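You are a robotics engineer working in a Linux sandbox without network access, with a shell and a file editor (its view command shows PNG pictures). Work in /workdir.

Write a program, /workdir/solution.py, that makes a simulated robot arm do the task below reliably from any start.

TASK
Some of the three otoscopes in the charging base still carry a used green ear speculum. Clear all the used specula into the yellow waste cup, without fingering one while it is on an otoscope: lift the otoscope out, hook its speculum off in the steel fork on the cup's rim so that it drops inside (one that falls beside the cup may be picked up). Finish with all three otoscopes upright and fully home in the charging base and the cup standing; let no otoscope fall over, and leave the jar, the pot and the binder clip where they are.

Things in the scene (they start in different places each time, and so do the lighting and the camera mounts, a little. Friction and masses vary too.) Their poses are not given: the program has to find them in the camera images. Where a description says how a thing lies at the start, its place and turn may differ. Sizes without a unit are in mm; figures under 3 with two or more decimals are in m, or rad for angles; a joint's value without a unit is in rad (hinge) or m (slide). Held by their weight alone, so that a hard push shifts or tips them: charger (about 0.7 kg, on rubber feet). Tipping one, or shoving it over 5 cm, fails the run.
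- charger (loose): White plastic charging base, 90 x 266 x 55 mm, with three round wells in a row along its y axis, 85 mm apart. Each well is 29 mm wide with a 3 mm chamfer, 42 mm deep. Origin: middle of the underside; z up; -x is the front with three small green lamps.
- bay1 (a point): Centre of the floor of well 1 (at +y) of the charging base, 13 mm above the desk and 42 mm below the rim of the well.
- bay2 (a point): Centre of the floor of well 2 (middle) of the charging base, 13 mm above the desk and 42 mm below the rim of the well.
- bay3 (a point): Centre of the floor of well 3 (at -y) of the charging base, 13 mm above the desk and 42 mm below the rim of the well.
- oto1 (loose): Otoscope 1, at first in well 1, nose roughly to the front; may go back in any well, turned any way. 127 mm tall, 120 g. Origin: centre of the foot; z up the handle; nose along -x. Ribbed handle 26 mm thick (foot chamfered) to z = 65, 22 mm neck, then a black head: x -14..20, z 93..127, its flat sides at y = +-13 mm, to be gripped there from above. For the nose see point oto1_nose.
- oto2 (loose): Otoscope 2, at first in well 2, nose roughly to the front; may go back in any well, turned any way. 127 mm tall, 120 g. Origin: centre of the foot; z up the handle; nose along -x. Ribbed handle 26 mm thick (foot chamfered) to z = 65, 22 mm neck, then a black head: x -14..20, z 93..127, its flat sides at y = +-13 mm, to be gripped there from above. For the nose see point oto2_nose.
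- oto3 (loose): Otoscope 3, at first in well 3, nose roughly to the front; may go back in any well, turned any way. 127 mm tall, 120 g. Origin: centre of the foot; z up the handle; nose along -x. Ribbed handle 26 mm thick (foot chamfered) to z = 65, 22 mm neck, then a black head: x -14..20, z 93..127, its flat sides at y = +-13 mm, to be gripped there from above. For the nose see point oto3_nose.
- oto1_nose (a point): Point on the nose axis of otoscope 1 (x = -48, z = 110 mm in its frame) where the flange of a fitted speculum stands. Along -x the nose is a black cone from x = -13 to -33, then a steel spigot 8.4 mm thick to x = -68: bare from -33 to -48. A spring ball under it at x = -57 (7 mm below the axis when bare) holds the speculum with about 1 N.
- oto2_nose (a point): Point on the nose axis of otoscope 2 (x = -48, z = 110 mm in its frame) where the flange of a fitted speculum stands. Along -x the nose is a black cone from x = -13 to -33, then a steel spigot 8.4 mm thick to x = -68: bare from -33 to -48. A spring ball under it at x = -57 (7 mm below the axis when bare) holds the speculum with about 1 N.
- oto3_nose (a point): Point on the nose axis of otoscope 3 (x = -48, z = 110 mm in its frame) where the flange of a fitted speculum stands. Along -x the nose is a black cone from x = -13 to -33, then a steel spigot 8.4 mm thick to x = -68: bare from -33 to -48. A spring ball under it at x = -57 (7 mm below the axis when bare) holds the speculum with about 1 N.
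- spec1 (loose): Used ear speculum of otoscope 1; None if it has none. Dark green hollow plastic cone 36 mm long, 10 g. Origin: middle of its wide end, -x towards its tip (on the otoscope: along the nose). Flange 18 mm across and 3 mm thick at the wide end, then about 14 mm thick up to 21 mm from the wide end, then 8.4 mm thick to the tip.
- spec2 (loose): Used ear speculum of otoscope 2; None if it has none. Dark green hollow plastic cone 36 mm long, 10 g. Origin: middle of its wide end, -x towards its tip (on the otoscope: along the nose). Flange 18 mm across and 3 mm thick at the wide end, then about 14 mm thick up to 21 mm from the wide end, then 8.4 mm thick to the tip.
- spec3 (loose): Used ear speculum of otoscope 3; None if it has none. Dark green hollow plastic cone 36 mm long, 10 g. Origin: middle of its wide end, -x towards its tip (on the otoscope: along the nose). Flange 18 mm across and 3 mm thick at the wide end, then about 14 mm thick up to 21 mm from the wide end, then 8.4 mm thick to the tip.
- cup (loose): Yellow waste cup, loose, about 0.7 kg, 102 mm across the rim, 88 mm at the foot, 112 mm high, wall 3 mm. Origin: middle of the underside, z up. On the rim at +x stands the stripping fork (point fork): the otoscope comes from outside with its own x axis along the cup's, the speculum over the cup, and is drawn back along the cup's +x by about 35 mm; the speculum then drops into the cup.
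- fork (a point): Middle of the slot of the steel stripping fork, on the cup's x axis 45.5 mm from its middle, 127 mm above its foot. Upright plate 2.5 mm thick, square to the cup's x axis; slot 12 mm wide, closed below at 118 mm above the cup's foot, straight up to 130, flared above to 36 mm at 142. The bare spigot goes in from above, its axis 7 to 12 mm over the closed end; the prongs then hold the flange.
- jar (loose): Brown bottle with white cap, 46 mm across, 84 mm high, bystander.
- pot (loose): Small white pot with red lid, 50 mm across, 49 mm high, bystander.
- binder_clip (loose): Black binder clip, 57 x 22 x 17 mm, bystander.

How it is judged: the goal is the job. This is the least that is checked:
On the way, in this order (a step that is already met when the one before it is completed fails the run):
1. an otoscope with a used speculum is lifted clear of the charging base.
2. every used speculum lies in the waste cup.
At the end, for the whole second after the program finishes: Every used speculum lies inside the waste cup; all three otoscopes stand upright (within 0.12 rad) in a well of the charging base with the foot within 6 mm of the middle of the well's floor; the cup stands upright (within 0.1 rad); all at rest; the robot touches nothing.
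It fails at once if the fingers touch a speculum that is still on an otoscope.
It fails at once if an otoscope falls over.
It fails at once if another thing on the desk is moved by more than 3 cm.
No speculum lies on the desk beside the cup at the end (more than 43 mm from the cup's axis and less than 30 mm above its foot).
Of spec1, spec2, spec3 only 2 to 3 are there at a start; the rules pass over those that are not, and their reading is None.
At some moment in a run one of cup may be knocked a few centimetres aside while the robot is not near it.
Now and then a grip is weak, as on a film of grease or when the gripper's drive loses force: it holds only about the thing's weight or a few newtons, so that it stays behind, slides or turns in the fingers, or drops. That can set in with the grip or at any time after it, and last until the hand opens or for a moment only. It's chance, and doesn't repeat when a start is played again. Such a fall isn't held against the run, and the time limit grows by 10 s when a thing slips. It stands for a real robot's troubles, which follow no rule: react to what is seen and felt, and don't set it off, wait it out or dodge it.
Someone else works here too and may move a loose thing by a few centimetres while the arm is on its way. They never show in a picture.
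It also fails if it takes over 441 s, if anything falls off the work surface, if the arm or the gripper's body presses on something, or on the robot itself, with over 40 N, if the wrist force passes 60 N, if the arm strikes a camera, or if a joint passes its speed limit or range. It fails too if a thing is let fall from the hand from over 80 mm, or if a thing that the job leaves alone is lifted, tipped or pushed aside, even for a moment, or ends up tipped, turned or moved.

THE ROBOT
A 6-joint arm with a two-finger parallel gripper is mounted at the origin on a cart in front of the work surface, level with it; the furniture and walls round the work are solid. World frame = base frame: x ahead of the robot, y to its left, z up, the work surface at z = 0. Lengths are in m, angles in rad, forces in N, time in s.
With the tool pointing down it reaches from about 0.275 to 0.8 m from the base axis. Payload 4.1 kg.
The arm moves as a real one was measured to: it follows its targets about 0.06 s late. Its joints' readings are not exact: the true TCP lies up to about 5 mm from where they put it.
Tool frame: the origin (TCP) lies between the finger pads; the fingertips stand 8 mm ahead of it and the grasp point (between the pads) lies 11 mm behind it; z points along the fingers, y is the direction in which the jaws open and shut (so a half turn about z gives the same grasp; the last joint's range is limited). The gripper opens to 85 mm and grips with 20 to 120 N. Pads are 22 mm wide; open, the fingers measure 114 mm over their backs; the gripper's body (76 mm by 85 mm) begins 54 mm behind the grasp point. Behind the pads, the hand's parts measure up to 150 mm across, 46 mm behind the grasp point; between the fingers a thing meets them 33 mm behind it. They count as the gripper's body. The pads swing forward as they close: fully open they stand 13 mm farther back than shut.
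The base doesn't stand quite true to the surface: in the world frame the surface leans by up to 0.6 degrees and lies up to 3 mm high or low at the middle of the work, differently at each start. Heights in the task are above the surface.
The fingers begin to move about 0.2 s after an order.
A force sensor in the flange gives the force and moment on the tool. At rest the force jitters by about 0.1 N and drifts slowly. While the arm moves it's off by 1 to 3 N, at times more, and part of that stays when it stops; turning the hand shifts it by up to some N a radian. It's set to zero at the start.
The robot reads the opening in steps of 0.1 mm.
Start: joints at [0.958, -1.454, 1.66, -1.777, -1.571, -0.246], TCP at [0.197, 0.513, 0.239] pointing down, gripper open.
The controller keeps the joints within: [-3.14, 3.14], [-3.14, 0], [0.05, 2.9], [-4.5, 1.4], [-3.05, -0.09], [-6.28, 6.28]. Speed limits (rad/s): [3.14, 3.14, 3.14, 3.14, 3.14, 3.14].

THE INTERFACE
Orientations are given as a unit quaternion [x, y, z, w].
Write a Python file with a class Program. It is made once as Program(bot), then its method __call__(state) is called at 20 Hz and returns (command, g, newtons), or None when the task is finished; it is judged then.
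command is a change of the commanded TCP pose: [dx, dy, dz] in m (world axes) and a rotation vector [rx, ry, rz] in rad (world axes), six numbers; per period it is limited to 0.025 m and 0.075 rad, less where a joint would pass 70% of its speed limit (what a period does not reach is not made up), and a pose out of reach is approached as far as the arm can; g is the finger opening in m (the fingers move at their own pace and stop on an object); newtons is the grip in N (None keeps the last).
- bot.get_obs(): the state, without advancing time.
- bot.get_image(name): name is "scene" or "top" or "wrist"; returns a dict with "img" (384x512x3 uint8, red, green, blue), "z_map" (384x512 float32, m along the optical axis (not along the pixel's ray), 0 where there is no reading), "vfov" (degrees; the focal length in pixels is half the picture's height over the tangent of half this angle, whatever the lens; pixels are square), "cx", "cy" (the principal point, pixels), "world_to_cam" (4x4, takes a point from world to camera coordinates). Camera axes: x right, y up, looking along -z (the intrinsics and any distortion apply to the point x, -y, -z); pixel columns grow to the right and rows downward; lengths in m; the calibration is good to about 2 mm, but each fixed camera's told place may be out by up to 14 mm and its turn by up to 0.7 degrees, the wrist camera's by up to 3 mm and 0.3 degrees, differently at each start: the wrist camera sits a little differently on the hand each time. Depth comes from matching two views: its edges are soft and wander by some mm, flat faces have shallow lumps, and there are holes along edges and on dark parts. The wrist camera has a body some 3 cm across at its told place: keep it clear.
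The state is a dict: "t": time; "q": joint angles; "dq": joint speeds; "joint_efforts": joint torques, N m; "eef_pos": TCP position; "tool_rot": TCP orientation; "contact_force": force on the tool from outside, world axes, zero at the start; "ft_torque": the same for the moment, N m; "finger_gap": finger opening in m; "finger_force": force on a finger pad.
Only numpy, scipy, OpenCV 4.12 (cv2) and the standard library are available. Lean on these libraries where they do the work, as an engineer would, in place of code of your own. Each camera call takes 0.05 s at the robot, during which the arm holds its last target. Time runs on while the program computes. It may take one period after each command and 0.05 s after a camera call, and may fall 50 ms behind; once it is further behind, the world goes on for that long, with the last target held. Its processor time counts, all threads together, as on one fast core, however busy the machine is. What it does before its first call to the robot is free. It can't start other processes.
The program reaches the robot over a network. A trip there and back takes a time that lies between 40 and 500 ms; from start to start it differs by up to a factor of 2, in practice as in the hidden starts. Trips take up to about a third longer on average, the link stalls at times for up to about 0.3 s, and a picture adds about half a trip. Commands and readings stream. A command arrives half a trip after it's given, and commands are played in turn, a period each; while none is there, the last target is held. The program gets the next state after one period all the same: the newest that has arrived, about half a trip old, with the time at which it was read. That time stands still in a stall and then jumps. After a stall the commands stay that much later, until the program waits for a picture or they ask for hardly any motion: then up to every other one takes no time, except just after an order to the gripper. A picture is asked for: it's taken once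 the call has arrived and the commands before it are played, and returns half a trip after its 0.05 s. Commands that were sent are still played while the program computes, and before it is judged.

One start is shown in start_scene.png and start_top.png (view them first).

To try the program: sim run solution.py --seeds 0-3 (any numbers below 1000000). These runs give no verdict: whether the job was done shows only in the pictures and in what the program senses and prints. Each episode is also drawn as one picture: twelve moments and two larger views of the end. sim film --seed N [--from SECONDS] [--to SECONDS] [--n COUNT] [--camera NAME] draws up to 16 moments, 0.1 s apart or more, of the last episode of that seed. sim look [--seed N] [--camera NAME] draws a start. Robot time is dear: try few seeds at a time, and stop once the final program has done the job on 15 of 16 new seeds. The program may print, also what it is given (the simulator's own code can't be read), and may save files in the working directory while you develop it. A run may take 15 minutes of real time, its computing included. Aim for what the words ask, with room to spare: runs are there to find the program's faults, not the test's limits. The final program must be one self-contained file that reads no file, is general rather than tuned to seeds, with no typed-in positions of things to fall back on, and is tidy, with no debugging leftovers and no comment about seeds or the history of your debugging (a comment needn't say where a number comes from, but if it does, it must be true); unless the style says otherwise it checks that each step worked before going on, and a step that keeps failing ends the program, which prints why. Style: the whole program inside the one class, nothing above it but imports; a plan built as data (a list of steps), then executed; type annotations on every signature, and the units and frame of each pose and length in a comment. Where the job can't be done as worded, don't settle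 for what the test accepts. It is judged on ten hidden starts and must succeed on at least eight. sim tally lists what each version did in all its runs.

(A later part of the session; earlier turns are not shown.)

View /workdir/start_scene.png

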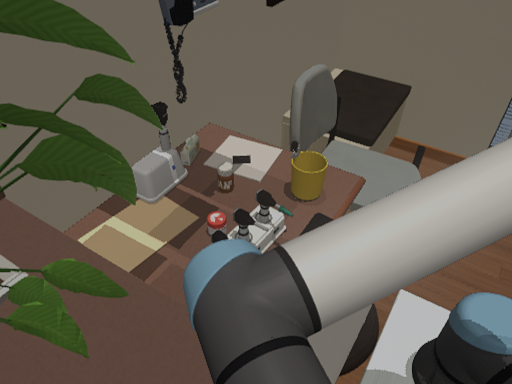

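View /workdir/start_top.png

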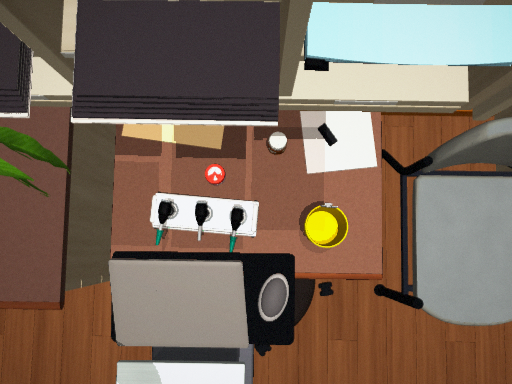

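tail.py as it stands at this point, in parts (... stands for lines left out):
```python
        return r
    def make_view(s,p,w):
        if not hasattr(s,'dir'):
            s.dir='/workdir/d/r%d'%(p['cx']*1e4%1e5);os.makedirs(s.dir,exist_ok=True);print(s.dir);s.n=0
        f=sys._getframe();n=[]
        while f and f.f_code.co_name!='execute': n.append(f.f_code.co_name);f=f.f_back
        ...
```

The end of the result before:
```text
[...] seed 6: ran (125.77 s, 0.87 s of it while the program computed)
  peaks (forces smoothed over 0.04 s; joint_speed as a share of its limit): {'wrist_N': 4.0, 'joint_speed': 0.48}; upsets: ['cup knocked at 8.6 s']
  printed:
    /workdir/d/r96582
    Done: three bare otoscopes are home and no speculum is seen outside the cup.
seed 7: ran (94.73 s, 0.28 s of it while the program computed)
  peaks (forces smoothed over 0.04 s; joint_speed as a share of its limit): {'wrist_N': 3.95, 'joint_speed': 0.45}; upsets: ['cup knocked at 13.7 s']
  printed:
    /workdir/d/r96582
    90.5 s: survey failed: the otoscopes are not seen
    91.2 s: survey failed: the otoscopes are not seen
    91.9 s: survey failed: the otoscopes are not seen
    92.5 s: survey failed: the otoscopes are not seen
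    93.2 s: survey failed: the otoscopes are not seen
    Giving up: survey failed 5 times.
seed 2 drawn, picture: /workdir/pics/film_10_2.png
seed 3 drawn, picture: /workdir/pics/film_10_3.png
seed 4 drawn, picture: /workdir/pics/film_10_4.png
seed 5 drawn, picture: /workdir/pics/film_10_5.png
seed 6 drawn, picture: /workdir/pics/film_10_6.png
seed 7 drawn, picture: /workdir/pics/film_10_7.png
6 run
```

```bash
cd /workdir; cat > a.py <<'E'
from u import *
import glob
rows=[]
for c in [pickle.load(open(f,'rb'))[5] for f in sorted(glob.glob('d/p1_*'))]+[pickle.load(open('d/r96582/000.pkl','rb'))]:
    W=cloud(c);T=np.linalg.inv(Tt(c['st']));Q=W@T[:3,:3].T+T[:3,3];m=(Q[...,2]<.015)&(abs(Q[...,1])<.005);P=Q[m];C=c['img'][m]
    m2=Q[...,2]<.01;A=Q[m2][::3]
    f=np.median(P[(abs(P[:,2]+.014)<.008),0]);print(f,np.percentile(P[(P[:,0]>f-.003)&(P[:,0]<f-.001)&(P[:,2]<-.022)&(P[:,2]>-.04),2],[25,50,75]))
    rows.append(np.hstack([plot(P[:,0],P[:,2],C,(-.03,.03),(-.05,.02)),plot(A[:,1],A[:,2],c['img'][m2][::3],(-.08,.08),(-.12,.02),3000)[:420],plot(A[:,0],A[:,2],c['img'][m2][::3],(-.08,.08),(-.12,.02),3000)[:420]]))
cv2.imwrite('m.png',np.vstack(rows))
d=pickle.load(open('d/p0.pkl','rb'));W=cloud(d['scene'])
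for p in [(170,110),(165,165),(200,150),(188,90),(185,15),(250,60),(80,200),(215,127),(140,80),(140,190),(130,295)]:print(p,W[p[1],p[0]])
E
python3 a.py
```

View /workdir/m.png

```text
0.009280476464393783 [-0.0322 -0.0311 -0.0308]
Traceback (most recent call last):
  File "/workdir/a.py", line 8, in <module>
    rows.append(np.hstack([plot(P[:,0],P[:,2],C,(-.03,.03),(-.05,.02)),plot(A[:,1],A[:,2],c['img'][m2][::3],(-.08,.08),(-.12,.02),3000)[:420],plot(A[:,0],A[:,2],c['img'][m2][::3],(-.08,.08),(-.12,.02),3000)[:420]]))
                ~~~~~~~~~^^^^^^^^^^^^^^^^^^^^^^^^^^^^^^^^^^^^^^^^^^^^^^^^^^^^^^^^^^^^^^^^^^^^^^^^^^^^^^^^^^^^^^^^^^^^^^^^^^^^^^^^^^^^^^^^^^^^^^^^^^^^^^^^^^^^^^^^^^^^^^^^^^^^^^^^^^^^^^^^^^^^^^^^^^^^^^^^^^^^^^^^^^^^^
ValueError: all the input array dimensions except for the concatenation axis must match exactly, but along dimension 0, the array at index 0 has size 420 and the array at index 1 has size 419
```

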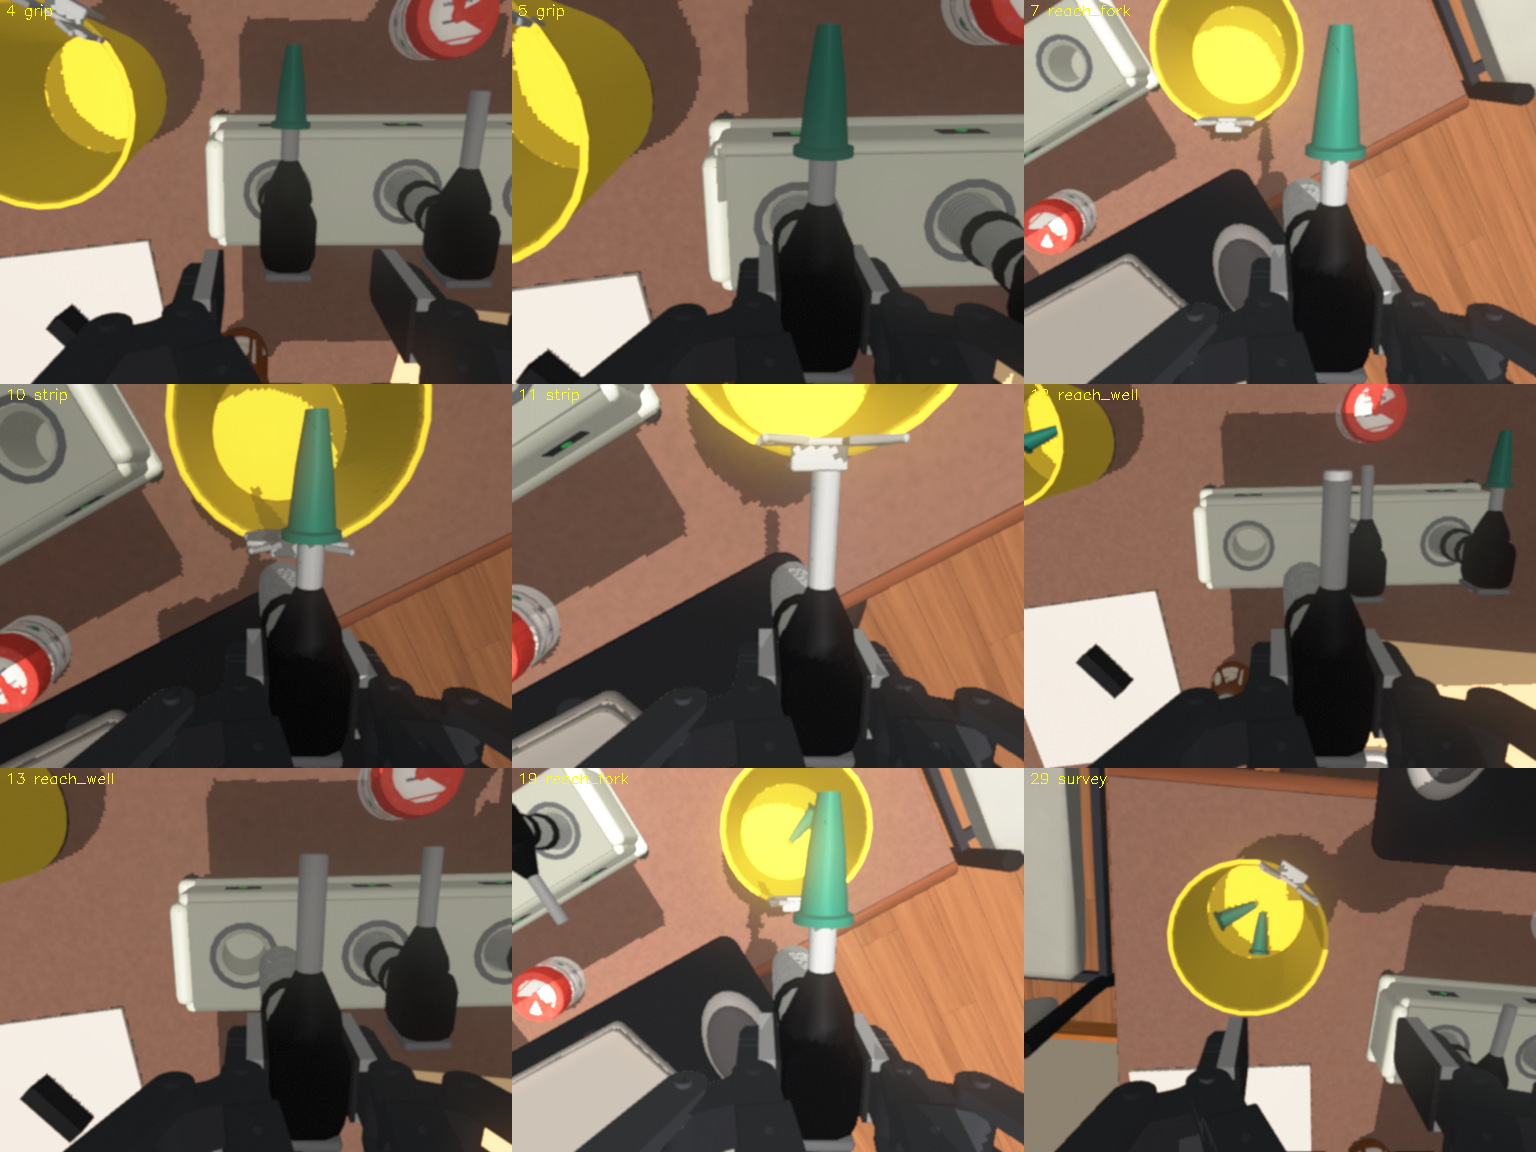

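```bash
cd /workdir; sed -i 's/(-.12,.02),3000/(-.125,.02),3000/g' a.py; python3 a.py
```

View /workdir/m.png

```text
0.009280476464393783 [-0.0322 -0.0311 -0.0308]
0.00820825562116509 [-0.0319 -0.0305 -0.03  ]
0.010525757059002855 [-0.0325 -0.0317 -0.031 ]
(170, 110) [nan nan nan]
(165, 165) [ 0.8743 -0.1239  0.084 ]
(200, 150) [ 0.8805 -0.285   0.0362]
(188, 90) [ 0.9238 -0.3088  0.2198]
(185, 15) [ 0.8866 -0.2876  0.4428]
(250, 60) [ 0.9792 -0.733   0.1436]
(80, 200) [0.979  0.0915 0.066 ]
(215, 127) [nan nan nan]
(140, 80) [ 0.9611 -0.1697  0.2984]
(140, 190) [0.5944 0.1944 0.3565]
(130, 295) [0.5603 0.289  0.2143]
```

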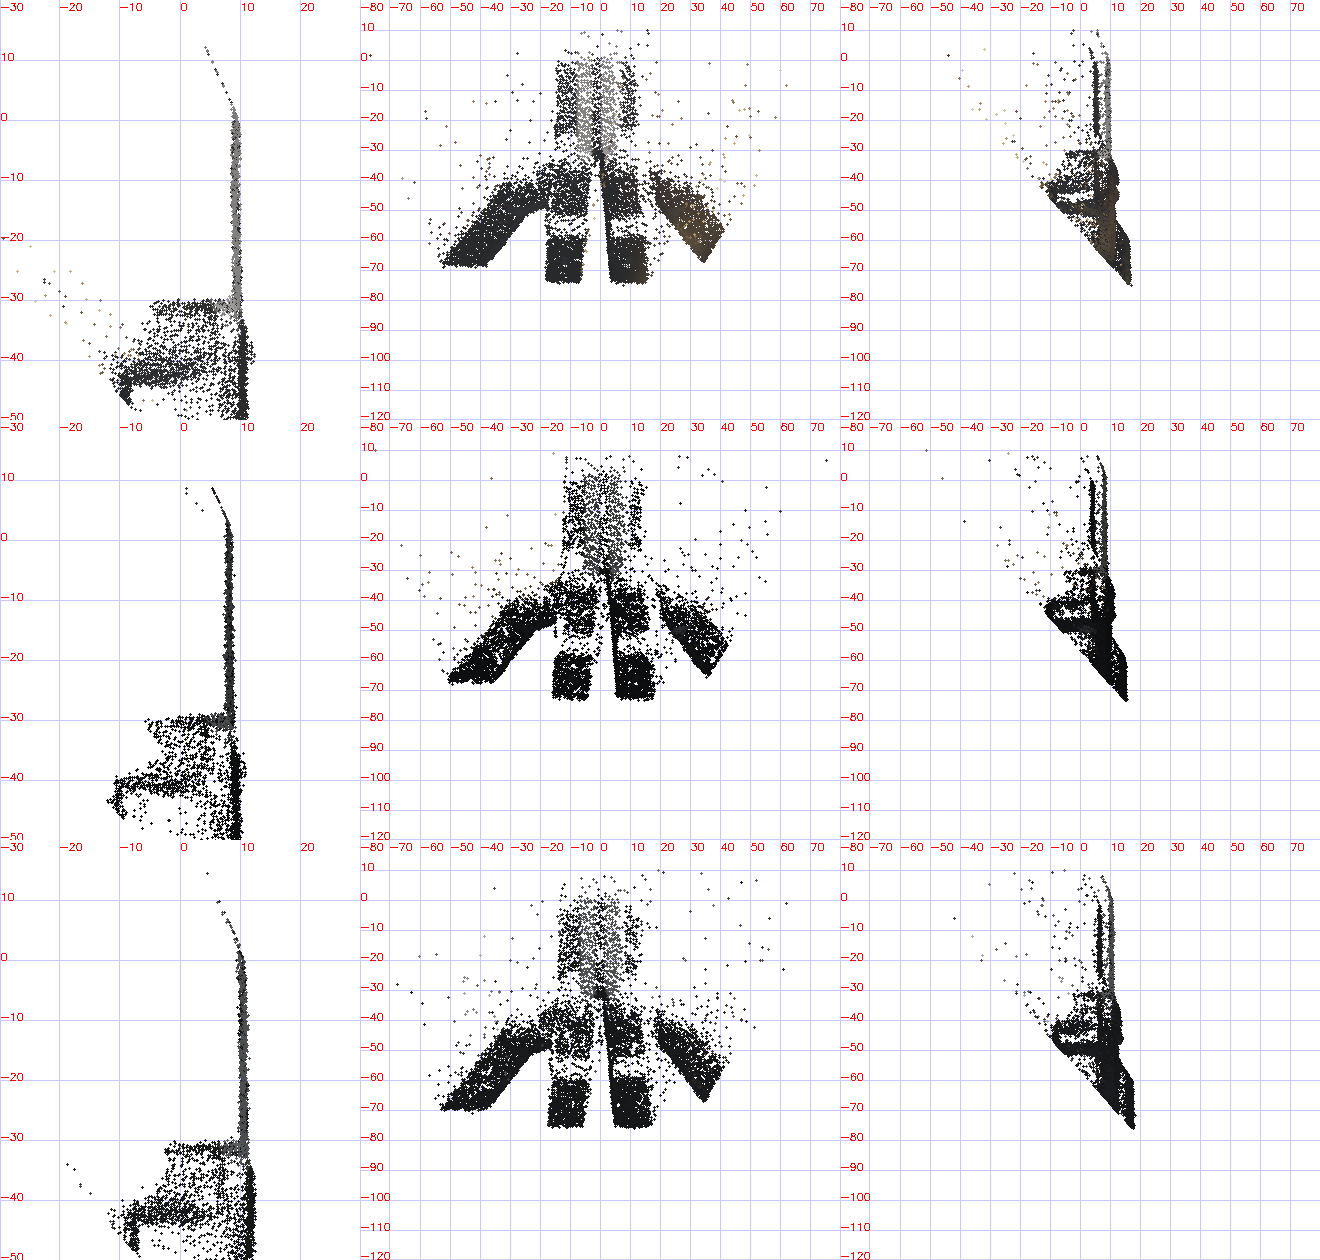

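```bash
cd /workdir; python3 - <<'E'
s=open('solution.py').read()
def rep(a,b):
    global s
    assert s.count(a)==1,a
    s=s.replace(a,b)
def span(a,b,new):
    global s
    i=s.index(a);j=s.index(b,i);s=s[:i]+new+s[j:]
span('    PERIOD = 0.05','    # ------------------------------------------------------- looking','''    PERIOD = 0.05  # s
    TRIES = 5  # failures of one step that end the program

    # Otoscope, m, scope frame.
    FOOT_Z = -0.110
    HOOK_X = 0.041  # the part of the bare spigot that goes into the slot
    HEAD_GRIP_Z = -0.018  # the TCP when the head is gripped
    HANDLE_GRIP_Z = -0.051  # the TCP when a dropped otoscope is gripped by its handle
    STROKE = 0.036  # drawn back so far in the fork
    # Heights, m, desk frame.
    WELL_RIM = 0.055
    SEATED_Z = 0.123  # nose axis of an otoscope that is home
    SLOT_Z = 0.1275  # nose axis in the fork
    TRAVEL_Z = 0.265  # TCP, with a held otoscope's foot clear of the others and of the fork
    # Cup, m from its axis.
    FORK_RADIUS = 0.0455
    # Fixed surroundings, m, world.
    DESK_AREA = ((0.18, -0.56), (0.80, 0.20))  # least and greatest x and y that are searched
    PARK = (0.22, 0.30, 0.28)  # TCP, short of the high counter and out of the top camera's way
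    CELL = 0.003  # of the height map, which covers x and y from -1 to 1
    # Gripper: opening in m, grips in N.
    OPEN = 0.052
    GRIP = 60.0
    FIRM_GRIP = 120.0

    # ------------------------------------------------------------------ plan

    def __init__(self, bot: Any) -> None:
        self.bot = bot
        self.state: dict = {}
        self.target: np.ndarray | None = None  # commanded tool pose, world
        self.opening = 0.0  # commanded, m
        self.newtons = self.GRIP
        self.camera_shift = np.zeros(3)  # correction of the wrist camera's place, m, tool
        self.first_top: SimpleNamespace | None = None  # the first view from the top camera
        self.top: SimpleNamespace | None = None  # the latest one
        self.row: np.ndarray | None = None  # middle of the row of noses, x to the front, world
        self.cup: np.ndarray | None = None  # a point on the cup's axis, m, world
        self.fork: np.ndarray | None = None  # fork pose, world
        self.hooked: np.ndarray | None = None  # scope pose for stripping, fork
        self.held: np.ndarray | None = None  # pose of the otoscope in the hand, tool
        self.gripped: np.ndarray | None = None  # the same when the fingers had just closed
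        self.home: np.ndarray | None = None  # pose it is to be put in, world
        self.loaded = False  # whether it carries a speculum
        self.commands = self.execute(self.opening_plan())

    def __call__(self, state: dict) -> tuple[np.ndarray, float, float] | None:
        self.state = state
        if self.target is None:
            self.target = self.tool_pose()
        return next(self.commands, None)

    def execute(self, plan: list[tuple]) -> Generator:
        """Run (step, *arguments) tuples. A step may return more steps, which are run next."""
        failures: dict[str, int] = {}
        while plan:
            step, *arguments = plan.pop(0)
            name = step.__name__
            try:
                plan = ((yield from step(*arguments)) or []) + plan
            except self.Fault as fault:
                failures[name] = failures.get(name, 0) + 1
                print(f"{self.state['t']:.1f} s: {name} failed: {fault}")
                if failures[name] >= self.TRIES:
                    print(f"Giving up: {name} failed {self.TRIES} times, last because {fault}.")
                    return
                plan = self.recovery_plan(step, failures[name])
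        print("Done: three bare otoscopes are home and no speculum is seen outside the cup.")

    def opening_plan(self) -> list[tuple]:
        return [(self.overview,), (self.calibrate,), (self.survey,)]

    def stripping_plan(self) -> list[tuple]:
        return [(self.reach_fork,), (self.hook,), (self.strip,)]

    def return_plan(self) -> list[tuple]:
        return [(self.reach_well,), (self.seat,), (self.check_home,)]

    def recovery_plan(self, failed: Callable, count: int) -> list[tuple]:
        """The steps after a failure. They end by taking stock afresh."""
        if failed in (self.overview, self.calibrate):
            return self.opening_plan()
        if failed == self.survey:
            return [(self.overview,), (self.survey,)]
        if self.held is None:
            return [(self.survey,)]
        if self.held[2, 2] > -0.8:  # by the handle
            return [(self.stand_up,), (self.seat,), (self.survey,)]
        at_fork = (failed,) in self.stripping_plan()
        again = at_fork and count < 3 and self.loaded and not self.slipped()
        return (self.stripping_plan() if again else []) + self.return_plan() + [(self.survey,)]

    # ------------------------------------------------------ steps: take stock

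    def overview(self) -> Generator:
        """Park the arm and find the cup and the row of otoscopes roughly in the top view."""
        yield from self.rise(self.PARK[2])
        yield from self.move(self.pose(self.PARK, self.plumb(self.target)[:3, :3]))
        self.top = yield from self.look("top")
        self.first_top = self.first_top or self.top
        self.cup = self.rough_cup(self.top)
        self.row = self.rough_row(self.top)

    def calibrate(self) -> Generator:
        """Find how far the wrist camera is from its told place by looking at the shut pads."""
        self.opening = 0.0
        view = yield from self.look_at(self.row[:3, 3])
        self.require(self.state["finger_gap"] < 0.001, "the fingers do not shut")
        x, y, z = self.seen_from(view.tool, view, view.smooth).T  # m, tool
        near = (abs(x - 0.011) < 0.008) & (abs(y) < 0.02) & (abs(z + 0.014) < 0.008)
        self.require(near.sum() > 100, "the finger pads are not seen")
        side = near & (x > np.percentile(x[near], 90) - 0.0015)
        side_x, middle_y = np.median(x[side]), np.percentile(y[side], [3, 97]).mean()
        back = (abs(x - side_x + 0.007) < 0.005) & (abs(y) < 0.006) & (abs(z + 0.03) < 0.005)
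        back_z = np.median(z[back]) if back.sum() > 20 else -0.03
        self.camera_shift += (0.011 - side_x, -middle_y, -0.03 - back_z)

    def survey(self) -> Generator:
        """Look at the cup and the base, and return the steps that remain to be done."""
        self.opening = self.OPEN
        self.note_fork((yield from self.look_at(self.cup)))
        view = yield from self.look_at(self.row[:3, 3])
        scopes = self.find_standing(view)
        if len(scopes) != 3:
            wells = self.find_wells(view, self.heading(self.row))
            bays = [pose[:3, 3] for pose in scopes + wells]
            self.require(len(bays) == 3, f"{len(bays)} wells are seen in the charging base")
            return [(self.overview,), (self.plan_rescue, scopes, wells[0], view)]
        self.row[:3, 3] = np.mean(scopes, axis=0)[:3, 3] + 0.02 * self.row[:3, 0]
        used = [scope for scope in scopes if self.has_speculum(view, scope)]
        if not used:
            return [(self.overview,), (self.find_strays,)]
        for scope in scopes:
            if scope[:3, 0] @ self.row[:3, 0] < 0.75:  # its nose may be in the fingers' way
                return [(self.grip, scope), (self.lift,), *self.return_plan(), (self.survey,)]
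        plan: list[tuple] = []
        for scope in used:
            plan += [(self.grip, scope), (self.lift,), *self.stripping_plan(), *self.return_plan()]
        return plan + [(self.survey,)]

    # ------------------------------------------------ steps: clear an otoscope

    def grip(self, scope: np.ndarray, well: np.ndarray | None = None) -> Generator:
        """Grip the otoscope standing near `scope`, bound for `well` or its own (poses, world)."""
        grasp = self.head_grasp()
        yield from self.travel(self.raised(self.upright(scope) @ grasp, 0.075), 0.18)
        for _ in range(3):
            view = yield from self.look()
            before, scope = scope, self.nearest(self.find_standing(view), scope, "the otoscope")
            yield from self.move(scope @ self.raised(grasp, 0.06))
            if self.distance(before, scope) < 0.006:
                break
        place = (scope if well is None else well)[:3, 3]
        self.home = self.pose(place, self.row[:3, :3])
        yield from self.move(scope @ grasp, 0.06, limit=15)
        yield from self.close_on(grasp)

    def lift(self) -> Generator:
        """Draw the otoscope up, making sure part way that it comes along."""
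        start = self.target
        try:
            yield from self.move(self.raised(start, 0.018), 0.05, limit=20)
            yield from self.look_holding()
            self.require(not self.slipped(), "the otoscope slides in the fingers")
        except self.Fault:
            if self.held is not None:
                gained = (self.target @ self.held)[2, 3] - (start @ self.gripped)[2, 3]  # m
                yield from self.move(self.raised(self.target, min(0.0, 0.003 - gained)), 0.04)
            yield from self.release()
            raise
        yield from self.move(self.raised(start, 0.05), 0.06, limit=20)

    def reach_fork(self) -> Generator:
        """Bring the bare spigot over the slot, following the cup if it has moved."""
        yield from self.rise()
        over = self.TRAVEL_Z - self.HEAD_GRIP_Z - self.SLOT_Z  # m above the slot
        for _ in range(3):
            yield from self.carry(self.fork @ self.pose((-self.HOOK_X, -0.045, over)))
            view = yield from self.look_holding()
            cup = self.apply(view.desk, np.r_[self.find_cup(view), self.SLOT_Z])  # m, world
            if np.linalg.norm(cup - self.cup) < 0.012:
                break
            self.cup, self.fork = cup, self.pose(cup - self.cup) @ self.fork
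        self.note_fork(view)
        self.require(not self.slipped(), "the otoscope slides in the fingers")
        self.hooked = self.free_hook_pose(view)
        yield from self.carry(self.raised(self.fork @ self.hooked, over - 0.01))
        for height in (0.08, 0.032):  # m above the slot
            yield from self.refind_fork()
            yield from self.carry(self.raised(self.fork @ self.hooked, height), 0.1, limit=15)

    def hook(self) -> Generator:
        """Lower the bare spigot into the slot."""
        yield from self.refind_fork()
        yield from self.carry(self.raised(self.fork @ self.hooked, 0.028), 0.04, limit=10)
        yield from self.carry(self.fork @ self.hooked, 0.025, limit=8)
        yield from self.refind_fork()
        miss = self.distance(self.target @ self.held, self.fork @ self.hooked)
        self.require(miss < 0.004, "the spigot is not in the slot")

    def strip(self) -> Generator:
        """Draw the otoscope back so that the fork pushes the speculum off."""
        drawn = self.pose(-self.STROKE * self.fork[:3, 0]) @ self.target  # tool pose, world
        yield from self.move(drawn, 0.025, limit=8)
        yield from self.look_holding()
        self.require(not self.loaded, "the speculum is still on")

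    def reach_well(self) -> Generator:
        """Bring the foot just over the empty well, following the base if it has moved."""
        yield from self.rise()
        for height in (self.TRAVEL_Z - self.HEAD_GRIP_Z - self.SEATED_Z, 0.08):  # m above home
            for aside in (0.012, 0.035):  # m, so that the otoscope does not hide the well
                lookout = self.home @ self.pose((-0.028, -aside, height))
                yield from self.carry(lookout, 0.3 if height > 0.1 else 0.12, limit=30)
                view = yield from self.look_holding()
                wells = self.find_wells(view, self.heading(self.home))
                if wells:
                    break
            self.home = self.nearest(wells, self.home, "the empty well")
        yield from self.carry(self.raised(self.home, 0.052), 0.1, limit=15)

    def seat(self) -> Generator:
        """Lower the otoscope into the well, let go just short of its floor and back off."""
        yield from self.look_holding()
        yield from self.carry(self.raised(self.home, 0.048), 0.04, limit=12)
        yield from self.carry(self.raised(self.home, 0.032), 0.02, limit=12)
        yield from self.carry(self.raised(self.home, 0.014), 0.03, limit=20)
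        yield from self.look_holding()
        short = (self.target @ self.held)[2, 3] - self.home[2, 3]  # m
        yield from self.move(self.raised(self.target, 0.003 - short), 0.02, limit=15)
        yield from self.release()
        yield from self.move(self.target @ self.pose((0, 0, -0.07)), 0.1)

    def check_home(self) -> Generator:
        view = yield from self.look()
        self.nearest(self.find_standing(view), self.home, "the seated otoscope", within=0.015)

    # ----------------------------------------------- steps: pick up what fell

    def plan_rescue(self, standing: list[np.ndarray], well: np.ndarray,
                    base_view: SimpleNamespace) -> Generator:
        """Find the otoscope missing from a well (poses, world); return steps that put it there."""
        cup_view = yield from self.look_at(self.cup)
        self.note_fork(cup_view)
        scope = None
        for place in self.new_things()[:3] + [self.cup, well[:3, 3]]:
            view = yield from self.look_at(place)
            scope = self.find_fallen(view, standing)
            if scope is not None:
                break
        self.require(scope is not None, "the missing otoscope is not found")
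        loaded = self.has_speculum(view, scope)
        heights = self.height_map([base_view, cup_view, view], lambda points: self.off_scope(
            self.apply(np.linalg.inv(scope), points), loaded))
        homes = [well @ self.pose((0, 0, 0), self.turn("z", angle))
                 for angle in np.arange(0, 2 * np.pi, 0.15)]
        nose = np.mgrid[0.02:0.09 if loaded else 0.072:20j, -0.012:0.012:5j, -0.01:-0.01:1j]
        homes = [home for home in homes
                 if self.headroom(heights, self.apply(home, nose.reshape(3, -1).T)) > 0]
        for margin in (0.012, 0.003):  # m
            for grasp in self.rescue_grasps(scope):
                if not self.hand_fits(heights, scope @ grasp, 0.042, margin):
                    continue
                for home in homes:
                    if self.hand_fits(heights, self.raised(home, 0.003) @ grasp, self.OPEN, margin):
                        return [(self.grip_fallen, scope, grasp, home), (self.lift,),
                                (self.stand_up,), (self.seat,), (self.survey,)]
        in_middle = all(self.distance(other, well) < 0.12 for other in standing)
        self.require(in_middle and len(standing) == 2, "there is no room to pick the otoscope up")
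        end = min(standing, key=lambda other: other[1, 3])  # frees the well far from the counter
        return [(self.grip, end, well), (self.lift,), *self.return_plan(), (self.survey,)]

    def grip_fallen(self, scope: np.ndarray, grasp: np.ndarray, home: np.ndarray) -> Generator:
        """Take the otoscope at `scope`, bound for `home` (world), with tool pose `grasp` (scope)."""
        self.home, self.opening, self.newtons = home, 0.042, self.FIRM_GRIP
        yield from self.travel(self.raised(scope @ grasp, 0.05))
        yield from self.move(scope @ grasp, 0.025, limit=12)
        yield from self.close_on(grasp)

    def stand_up(self) -> Generator:
        """Turn the held otoscope upright and bring it over its well."""
        yield from self.travel(self.raised(self.home, 0.09) @ np.linalg.inv(self.held))
        yield from self.look_holding()
        yield from self.carry(self.raised(self.home, 0.052), 0.04, limit=12)

    def find_strays(self) -> Generator:
        """Look all round the cup; return the steps that bin a speculum lying outside it."""
        views = []
        for side in (-0.1, 0.1):  # m, world y
            views.append((yield from self.look_at(self.cup + (0, side, 0))))
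        views.append((yield from self.look_at(self.cup)))
        self.note_fork(views[-1])
        for seen in [stray for view in views + [self.top] for stray in self.strays_in(view)]:
            view = yield from self.look_at(seen.mean(axis=0))
            for points in self.strays_in(view):
                return [(self.pick_stray, self.stray_grasp(points, views + [view])),
                        (self.bin_stray,), (self.survey,)]
        self.require(views[-1].green.sum() > 100, "no speculum is seen in the cup")
        return []

    def pick_stray(self, grasp: np.ndarray) -> Generator:
        """Pick a speculum up with the tool at this pose (world)."""
        self.opening = 0.034
        yield from self.travel(self.raised(grasp, 0.04))
        yield from self.move(grasp, 0.02, limit=10)
        yield from self.fingers(0.0)
        yield from self.rise()
        self.require(self.state["finger_gap"] > 0.004, "the speculum is not in the fingers")

    def bin_stray(self) -> Generator:
        """Reach into the cup, with the camera away from the fork, and let the speculum go."""
        inside = self.pose((self.FORK_RADIUS + 0.006, 0, -0.046), self.turn("x", np.pi))  # fork
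        self.note_fork((yield from self.look_at(self.cup)))
        yield from self.travel(self.raised(self.fork @ inside, 0.08))
        yield from self.move(self.fork @ inside, 0.04, limit=10)
        self.require(self.state["finger_gap"] > 0.004, "the speculum has dropped")
        yield from self.fingers(0.024)
        yield from self.rise()

''')
span('    def look_at(','    # ---------------------------------------------------------------- motion','''    def look_at(self, place: np.ndarray) -> Generator:
        """Return a wrist view from above a place (m, world)."""
        above = self.pose((place[0], place[1], 0.25), self.row[:3, :3])  # world
        tool = above @ self.pose((-0.015, -0.02, 0), self.turn("x", np.pi))  # world
        yield from self.travel(tool, 0.25)
        return (yield from self.look())

    def look_holding(self) -> Generator:
        """Return a wrist view, after measuring in it how the otoscope sits in the fingers."""
        view = yield from self.look()
        yield from self.feel_held()
        held = self.find_held(view)
        self.require(held is not None, "the otoscope is not seen in the fingers")
        self.held = held
        self.loaded = self.has_speculum(view, view.tool @ held)
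        if self.slipped():
            self.newtons = self.FIRM_GRIP
        return view

    def feel_held(self) -> Generator:
        """Fail if the fingers have shut on the otoscope they should be holding."""
        if self.held is not None and self.state["finger_gap"] < 0.015:
            yield from self.release()
            raise self.Fault("the otoscope has left the fingers")

    def slipped(self) -> bool:
        """Whether the otoscope's foot has moved against the hand since it was gripped."""
        foot = self.pose((0, 0, self.FOOT_Z))
        return self.distance(self.held @ foot, self.gripped @ foot) > 0.004

    def note_fork(self, view: SimpleNamespace) -> None:
        self.fork = self.find_fork(view)
        self.cup = self.fork[:3, 3] + self.FORK_RADIUS * self.fork[:3, 0]

    def refind_fork(self) -> Generator:
        """Measure the fork and the held otoscope again, and fail if either has moved."""
        before = self.fork
        self.note_fork((yield from self.look_holding()))
        self.require(not self.slipped(), "the otoscope slides in the fingers")
        self.require(self.distance(before, self.fork) < 0.006, "the cup has moved")

''')
rep('''    def release(self)''','''    def close_on(self, grasp: np.ndarray) -> Generator:
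        """Close on an otoscope, with the tool at this pose (scope), and see how it sits."""
        yield from self.fingers(0.0)
        self.held = self.gripped = np.linalg.inv(grasp)
        try:
            yield from self.look_holding()
        except self.Fault:
            yield from self.release()
            raise
        self.gripped = self.held

    def release(self)''')
rep('''    def carry(self''','''    def rise(self, height: float = TRAVEL_Z) -> Generator:
        """Go straight up until the TCP is at least at this height (m, world)."""
        if height > self.target[2, 3] + 0.001:
            yield from self.move(self.raised(self.target, height - self.target[2, 3]), 0.2)

    def travel(self, goal: np.ndarray, height: float = TRAVEL_Z) -> Generator:
        """Go up, across at a height (m, world) pointing down, and down to a tool pose (world)."""
        yield from self.rise(height)
        above = self.raised(goal, max(0.0, height - goal[2, 3]))
        for waypoint in (self.plumb(self.target), self.plumb(above), above):
            if not np.allclose(waypoint, self.target, atol=0.002):
                yield from self.move(waypoint)
        yield from self.move(goal, 0.12, limit=20)

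    def carry(self''')
rep('''N on the way")
''','''N on the way")
            yield from self.feel_held()
''')
rep("grey=saturation < 70)","grey=saturation < 70, dark=value < 70)")
span('    def on_desk','    def find_cup','''    def seen_from(self, frame: np.ndarray, view: SimpleNamespace, mask: np.ndarray) -> np.ndarray:
        """The view's masked points (m) in the frame that has this pose (world)."""
        return self.apply(np.linalg.inv(frame) @ view.desk, view.points[mask])

    def on_desk(self, view: SimpleNamespace) -> np.ndarray:
        """Mask of the pixels that show the desk or what stands on it."""
        low, high = self.DESK_AREA
        return np.all((view.points > (*low, -0.02)) & (view.points < (*high, 0.155)), axis=-1)

    def rough_cup(self, view: SimpleNamespace) -> np.ndarray:
        """The middle of the cup (m, world), from the top view."""
        cups = self.blobs(view.yellow & self.on_desk(view), 300, bridge=5)
        self.require(bool(cups), "the cup is not seen")
        cup = max(cups, key=lambda blob: np.sum(view.points[blob][:, 2] > 0.04))
        return self.apply(view.desk, np.percentile(view.points[cup], [2, 98], axis=0).mean(axis=0))

    def rough_row(self, view: SimpleNamespace) -> np.ndarray:
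        """The pose (world) of the row of otoscopes, from the top view."""
        height = view.points[..., 2]
        apart = np.linalg.norm(view.points[..., :2] - self.cup[:2], axis=-1) > 0.06
        area = self.on_desk(view) & apart
        base = ndimage.binary_opening(area & (abs(height - self.WELL_RIM) < 0.008), np.ones((5, 5)))
        base = ndimage.binary_dilation(base, iterations=8)
        tall = [view.points[blob][:, :2] for blob in self.blobs(area & (height > 0.108), 50, 3)
                if np.sum(blob & base) > 20]
        tall = [points for points in tall if np.ptp(points, axis=0).max() < 0.16]
        self.require(len(tall) >= 2, "the otoscopes are not seen")
        middles = np.array([points.mean(axis=0) for points in tall])
        front = np.linalg.eigh(np.cov(middles.T))[1][:, 0]
        heading = np.arctan2(front[1], front[0]) + np.pi * (front[0] > 0)
        turn = self.turn("z", heading) if self.row is None else self.row[:3, :3]
        return self.pose((*middles.mean(axis=0), self.SEATED_Z), turn)

''')
rep('''        things = view.points[view.smooth & ~view.yellow & (height > 0.01) & (height < 0.15)]
        things = self.apply(np.linalg.inv(self.fork) @ view.desk, things)  # fork
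''','''        things = self.seen_from(self.fork, view, view.smooth & (height > 0.01) & (height < 0.15))
''')
rep('''        sweep = np.mgrid[-0.036:0:5j, 0:0:1j, self.FOOT_Z + 0.013:0:12j].reshape(3, -1).T  # scope
''','''        sweep = np.mgrid[-self.STROKE:0:5j, 0:0:1j, self.FOOT_Z + 0.013:0:12j]  # m, scope
        sweep = sweep.reshape(3, -1).T
''')
rep('''    def find_wells(self, view: SimpleNamespace) -> list[np.ndarray]:
        """For each empty well, the pose (world) in which the held otoscope would be home."""''','''    def find_wells(self, view: SimpleNamespace, heading: float) -> list[np.ndarray]:
        """For each empty well, the pose (world) of an otoscope home in it with this heading."""''')
rep('self.turn("z", self.heading(self.home))))','self.turn("z", heading)))')
rep('''            if 12.5 < radius < 18 and cv2.contourArea(outline) > 0.7 * np.pi * radius**2:
''','''            if not 12.5 < radius < 18 or cv2.contourArea(outline) < 0.7 * np.pi * radius**2:
                continue
            collar = abs(np.linalg.norm(1000 * section - centre, axis=-1) - 22) < 2
            if np.mean(abs(height[collar] - self.WELL_RIM) < 0.003) > 0.4:
''')
span('        scopes = []\n        for blob in self.blobs((height > 0.116)','    def has_speculum','''        upper = view.smooth & (height > 0.06) & (height < 0.152)
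        scopes = []
        for head in self.blobs(upper & (height > 0.134), 200, bridge=3):
            middle = (*np.median(view.points[head][:, :2], axis=0), self.SEATED_Z)
            near = view.points[upper & (np.linalg.norm(view.points - middle, axis=-1) < 0.05)][::5]
            guesses = [self.pose(middle, self.turn("z", heading)) @ self.pose((0.003, 0, 0))
                       for heading in np.arange(0, 2 * np.pi, 0.1)]
            guess = max(guesses, key=lambda pose: np.sum(
                self.off_scope(self.apply(np.linalg.inv(pose), near), False) < 0.002))
            scope, share = self.fit_scope(view.points[upper], view.green[upper], guess)
            if share > 0.7 and abs(scope[2, 3] - self.SEATED_Z) < 0.004 and scope[2, 2] > 0.993:
                scopes.append(view.desk @ scope)
        return scopes

    def find_held(self, view: SimpleNamespace) -> np.ndarray | None:
        """The pose (tool) of the otoscope between the fingers, or None if none fits there."""
        mask = view.smooth & ~view.yellow
        points = self.seen_from(view.tool, view, mask)
        between = (abs(points[:, 1]) < 0.012) & (np.linalg.norm(points, axis=1) < 0.1)
        between &= abs(view.points[mask][:, 2] - self.WELL_RIM) > 0.003  # not the base's top
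        between &= view.points[mask][:, 2] > 0.006  # nor the desk
        points, green = points[between], view.green[mask][between]
        best, most = None, 200
        for slide, pitch in product((0, 0.012, 0.024, 0.036, -0.01), (0, 0.2, -0.2, 0.4, -0.4)):
            guess = self.pose((0, 0, slide), self.turn("y", pitch)) @ self.held
            scope, share = self.fit_scope(points, green, guess, free=(0, 1, 2, 4))
            off = self.off_scope(self.apply(np.linalg.inv(scope), points), green.sum() > 100)
            count = np.sum(abs(off) < 0.0015)
            if share > 0.6 and count > most:
                best, most = scope, 1.05 * count
                if count > 0.75 * len(points):
                    break
        return best

''')
rep("self.apply(np.linalg.inv(scope) @ view.desk, view.points[view.green]).T","self.seen_from(scope, view, view.green).T")
span('    def fit_scope','    @staticmethod\n    def off_scope','''    def fit_scope(self, points: np.ndarray, green: np.ndarray, guess: np.ndarray,
                  free: Sequence[int] = range(6)) -> tuple[np.ndarray, float]:
        """Fit the otoscope's shape to those points (m) that are near a guessed pose.

        Points and poses share one frame; `free` picks among the shifts along and the turns about
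        its axes. Returns the pose and the share of those points that lie on the shape.
        """
        near = self.off_scope(self.apply(np.linalg.inv(guess), points), True) < 0.009
        if near.sum() < 200:
            return guess, 0.0
        loaded = green[near].sum() > 40
        points = points[near][::near.sum() // 1200 + 1]

        def moved(values: np.ndarray) -> np.ndarray:
            motion = np.zeros(6)  # m; the turns as the arc at 0.05 m
            motion[list(free)] = values
            turn = Rotation.from_rotvec(motion[3:] / 0.05).as_matrix()
            return self.pose(guess[:3, 3] + motion[:3], turn @ guess[:3, :3])

        def residuals(values: np.ndarray) -> np.ndarray:
            off = self.off_scope(self.apply(np.linalg.inv(moved(values)), points), loaded)
            return 1000 * np.r_[off, 0.3 * values]  # mm

        values = np.zeros(len(free))
        for scale in (3.0, 0.7):  # mm
            fit = least_squares(residuals, values, loss="cauchy", f_scale=scale, x_scale=0.003,
                                ftol=1e-4, max_nfev=20)
            values = fit.x
        return moved(values), float(np.mean(abs(fit.fun) < 2.0))

''')
rep('''    # -------------------------------------------------------------- geometry
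''','''    # ----------------------------------------- finding and reaching what fell

    def new_things(self) -> list[np.ndarray]:
        """Places (m, world) where the top camera sees something that was not there at first."""
        grown = self.top.points[..., 2] - self.first_top.points[..., 2] > 0.01
        grown &= self.on_desk(self.top) & ~self.top.yellow
        grown = ndimage.binary_opening(grown, np.ones((3, 3)))
        return [self.top.points[blob].mean(axis=0) for blob in self.blobs(grown, 60, bridge=5)]

    def find_fallen(self, view: SimpleNamespace, standing: list[np.ndarray]) -> np.ndarray | None:
        """The pose (world) of an otoscope lying anyhow, other than the standing ones (world).

        Dark spots are tried as its head: the handle and the nose are ridges that lead from there.
        """
        mask = view.smooth & ~view.yellow & self.on_desk(view) & (view.points[..., 2] > 0.008)
        for other in standing:
            mask[mask] = self.off_scope(self.seen_from(other, view, mask), True) > 0.008
        points, green = view.points[mask], view.green[mask]
        dark = view.points[mask & view.dark & (view.points[..., 2] > 0.02)]
        if len(dark) < 50:
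            return None
        cloud = cKDTree(points[::2])

        def best_ridge(head: np.ndarray, ways: np.ndarray, stations: np.ndarray,
                       radius: float) -> tuple[float, np.ndarray]:
            axis = head + stations[:, None, None] * ways
            across = self.unit(np.cross(ways, view.eye - axis))
            crest = axis + radius * np.cross(across, ways)
            probes = crest + np.multiply.outer((0, 1, -1), (radius + 0.005) * across)
            gaps = np.minimum(cloud.query(probes, distance_upper_bound=0.008)[0], 0.008)
            scores = (gaps[1:].min(axis=0) - 2 * gaps[0]).mean(axis=0)
            return scores.max(), ways[scores.argmax()]

        bearing, slope = np.mgrid[0:2 * np.pi:0.09, -1.5:1.0:0.1].reshape(2, -1)
        ways = self.unit(np.c_[np.cos(bearing), np.sin(bearing), np.tan(slope)])
        spots = dark[np.unique(np.round(dark / 0.008), axis=0, return_index=True)[1]]
        heads = spots[::len(spots) // 150 + 1]
        heads = heads - 0.013 * self.unit(view.eye - heads)
        handles = [(*best_ridge(head, ways, np.linspace(0.025, 0.105, 6), 0.012), head)
                   for head in heads]
        best, most = None, 0
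        for _, down, head in sorted(handles, key=lambda handle: -handle[0])[:12]:
            around = Rotation.from_rotvec(np.outer(np.arange(0, 2 * np.pi, 0.08), down))
            _, nose = best_ridge(head, around.apply(self.unit(np.cross(down, (0, 0, 1)))),
                                 np.linspace(0.035, 0.065, 4), 0.005)
            scope = self.pose(head, np.c_[nose, np.cross(nose, down), -down])
            for _ in range(2):
                scope, share = self.fit_scope(points, green, scope)
            local = self.apply(np.linalg.inv(scope), points)
            x, _, z = local[abs(self.off_scope(local, False)) < 0.0015].T
            whole = np.sum(x > 0.03) > 30 and np.sum(z < -0.06) > 150
            if whole and share > 0.7 and len(x) > most:
                best, most = view.desk @ scope, len(x)
        return best

    def rescue_grasps(self, scope: np.ndarray) -> list[np.ndarray]:
        """Tool poses (scope) for an otoscope at this pose (world), the most plumb first.

        The handle is gripped at a slant, so that the hand is clear of the desk both when the
        otoscope lies and when it stands.
        """
        grasps = [self.head_grasp() @ self.pose((0, 0, 0), self.turn("y", slant))
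                  for slant in (0, 0.4, -0.4)]
        for roll, slant in product(np.arange(0, 2 * np.pi, np.pi / 24), (0.8, 0.7)):
            if np.cos(roll) > -0.6:  # keeps the hand off the nose's side
                turn = self.turn("z", roll) @ self.turn("x", np.pi) @ self.turn("y", slant)
                grasp = self.pose((0, 0, self.HANDLE_GRIP_Z), turn)
                grasps.append(self.pose(0.004 * scope[2, :3]) @ grasp)
        grasps = [grasp for grasp in grasps if abs((scope @ grasp)[2, 1]) < 0.3]
        return sorted(grasps, key=lambda grasp: (scope @ grasp)[2, 2])

    def strays_in(self, view: SimpleNamespace) -> list[np.ndarray]:
        """The points (m, world) of each speculum that lies outside the cup."""
        cup, least = (self.rough_cup(view), 15) if view is self.top else (self.cup, 70)
        apart = np.linalg.norm(view.points[..., :2] - cup[:2], axis=-1) > 0.044
        low = self.on_desk(view) & (view.points[..., 2] < 0.09)
        return [self.apply(view.desk, view.points[blob])
                for blob in self.blobs(view.green & apart & low, least)]

    def stray_grasp(self, points: np.ndarray, views: list[SimpleNamespace]) -> np.ndarray:
        """A free tool pose (world) across the speculum that has these points (m, world)."""
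        speculum = cKDTree(points)
        heights = self.height_map(
            views, lambda others: speculum.query(others, distance_upper_bound=0.03)[0])
        along = np.linalg.eigh(np.cov(points[:, :2].T))[1][:, 1]
        middle = (*points[:, :2].mean(axis=0), np.percentile(points[:, 2], 90) - 0.005)
        for slant, twist, flip, up in product((0, 0.3, -0.3, 0.6, -0.6, 0.8, -0.8),
                                              (0, 0.3, -0.3, 0.6, -0.6), (0, np.pi),
                                              (0, 0.002, 0.004, 0.006)):
            heading = np.arctan2(along[1], along[0]) + twist + flip
            turn = Rotation.from_euler("ZXY", (heading, np.pi, slant)).as_matrix()
            grasp = self.raised(self.pose(middle, turn), up)
            if self.hand_fits(heights, grasp, 0.034, 0.004):
                return grasp
        raise self.Fault("there is no room to pick up the speculum beside the cup")

    def height_map(self, views: list[SimpleNamespace], off_wanted: Callable) -> np.ndarray:
        """World z (m) of the surroundings, by cell, without the thing that is to be gripped.

        `off_wanted` gives the distance (m) of points (world) from that thing. The top view,
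        lined up on the cup, fills in what the wrist views do not show.
        """
        heights = np.full((2, int(2 / self.CELL), int(2 / self.CELL)), -1.0)
        for view in views + [self.top]:
            coarse = view is self.top
            points = self.apply(view.desk, view.points[view.smooth & (view.points[..., 2] < 0.22)])
            if coarse:
                points += (*(self.cup - self.rough_cup(view))[:2], -0.006)
            points = points[off_wanted(points) > (0.02 if coarse else 0.005)]
            np.maximum.at(heights[int(coarse)], self.cells(points), points[:, 2])
        return np.where(heights[0] > -1, heights[0], heights[1])

    def cells(self, points: np.ndarray) -> tuple:
        """The height map's indices for points (m, world)."""
        return tuple(((np.clip(points[:, :2], -0.99, 0.99) + 1) / self.CELL).astype(int).T)

    def headroom(self, heights: np.ndarray, points: np.ndarray) -> float:
        """The least height (m) of the points (m, world) over the map."""
        return float(np.min(points[:, 2] - heights[self.cells(points)]))

    def hand_fits(self, heights: np.ndarray, tool: np.ndarray, opening: float,
                  margin: float) -> bool:
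        """Whether the hand, so far open (m), can come down to a pose (world) with a margin (m)."""
        wrist = self.apply(tool, np.array([0, 0, -0.265]))  # m, world
        if tool[2, 2] > -0.6 or not 0.33 < np.hypot(*wrist[:2]) < 0.8 or wrist[1] > 0.16:
            return False
        back = np.r_[-0.008:0.1:0.006, 0.1:0.3:0.015]  # m behind the TCP
        spare = np.interp(back, (0, 0.03), (0, margin))
        half = opening / 2
        half_x = spare + np.interp(back, (0.03, 0.06, 0.065, 0.2, 0.22),
                                   (0.011, 0.02, 0.038, 0.045, 0.08))
        half_y = spare + np.interp(back, (0.03, 0.045, 0.075, 0.1, 0.12, 0.2, 0.22),
                                   (half + 0.015, half + 0.036, 0.07, 0.07, 0.045, 0.045, 0.08))
        x, y = np.mgrid[-1:1:9j, -1:1:21j].reshape(2, -1, 1)
        hand = np.stack(np.broadcast_arrays(x * half_x, y * half_y, -back)).reshape(3, -1)
        camera = np.mgrid[0.05:0.095:6j, -0.045:0.045:9j, -0.16:-0.11:6j].reshape(3, -1)
        return self.headroom(heights, self.apply(tool, np.c_[hand, camera].T)) > 0

    # -------------------------------------------------------------- geometry

    def head_grasp(self) -> np.ndarray:
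        """The tool pose (scope) that grips the head from above, the camera over the nose."""
        return self.pose((0, 0, self.HEAD_GRIP_Z), self.turn("x", np.pi))
''')
span('    def foot_shift','    @staticmethod\n    def pose','''    def plumb(self, tool: np.ndarray) -> np.ndarray:
        """The tool pose (world), made to point straight down."""
        return self.upright(tool) @ self.pose((0, 0, 0), self.turn("x", np.pi))

    @staticmethod
    def unit(vectors: np.ndarray) -> np.ndarray:
        return vectors / np.linalg.norm(vectors, axis=-1, keepdims=True)

''')
rep("from types import","from itertools import product\nfrom types import")
open('solution.py','w').write(s)
E
sed -i "s/p\['cx'\]\*1e4%1e5/abs(p['world_to_cam'][0,3])*1e8%1e4/" tail.py; rm -rf d/r*; sh go.sh 7-10
```

```text
seed 7: ran (114.72 s, 0.82 s of it while the program computed)
  peaks (forces smoothed over 0.04 s; joint_speed as a share of its limit): {'wrist_N': 3.83, 'joint_speed': 0.53}; upsets: ['cup knocked at 13.7 s']
  printed:
    /workdir/d/r9869
    Done: three bare otoscopes are home and no speculum is seen outside the cup.
seed 8: ran (172.91 s, 2.17 s of it while the program computed)
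  peaks (forces smoothed over 0.04 s; joint_speed as a share of its limit): {'wrist_N': 5.03, 'joint_speed': 0.49}; upsets: ['cup knocked at 27.4 s', 'cup was moved 16 mm at 34.9 s']
  printed:
    /workdir/d/r432
    28.1 s: reach_fork failed: the cup has moved
    35.7 s: hook failed: the cup has moved
    Done: three bare otoscopes are home and no speculum is seen outside the cup.
seed 9: ran (164.82 s, 2.33 s of it while the program computed)
  peaks (forces smoothed over 0.04 s; joint_speed as a share of its limit): {'wrist_N': 3.44, 'joint_speed': 0.51}; upsets: ['cup was moved 22 mm at 25.6 s', 'cup knocked at 51.3 s']
  printed:
    /workdir/d/r7370
    26.5 s: hook failed: the cup has moved
    35.0 s: hook failed: the cup is not seen standing upright
    Done: three bare otoscopes are home and no speculum is seen outside the cup.
seed 10: ran (182.41 s, 1.84 s of it while the program computed)
  peaks (forces smoothed over 0.04 s; joint_speed as a share of its limit): {'wrist_N': 4.78, 'joint_speed': 0.49}; upsets: ['cup knocked at 55.2 s']
  printed:
    /workdir/d/r2581
    62.8 s: reach_fork failed: the cup is not seen
    63.8 s: reach_fork failed: the cup is not seen
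    64.8 s: reach_fork failed: the cup is not seen
    Done: three bare otoscopes are home and no speculum is seen outside the cup.
seed 7 drawn, picture: /workdir/pics/film_14_7.png
seed 8 drawn, picture: /workdir/pics/film_14_8.png
seed 9 drawn, picture: /workdir/pics/film_14_9.png
seed 10 drawn, picture: /workdir/pics/film_14_10.png
4 run
```

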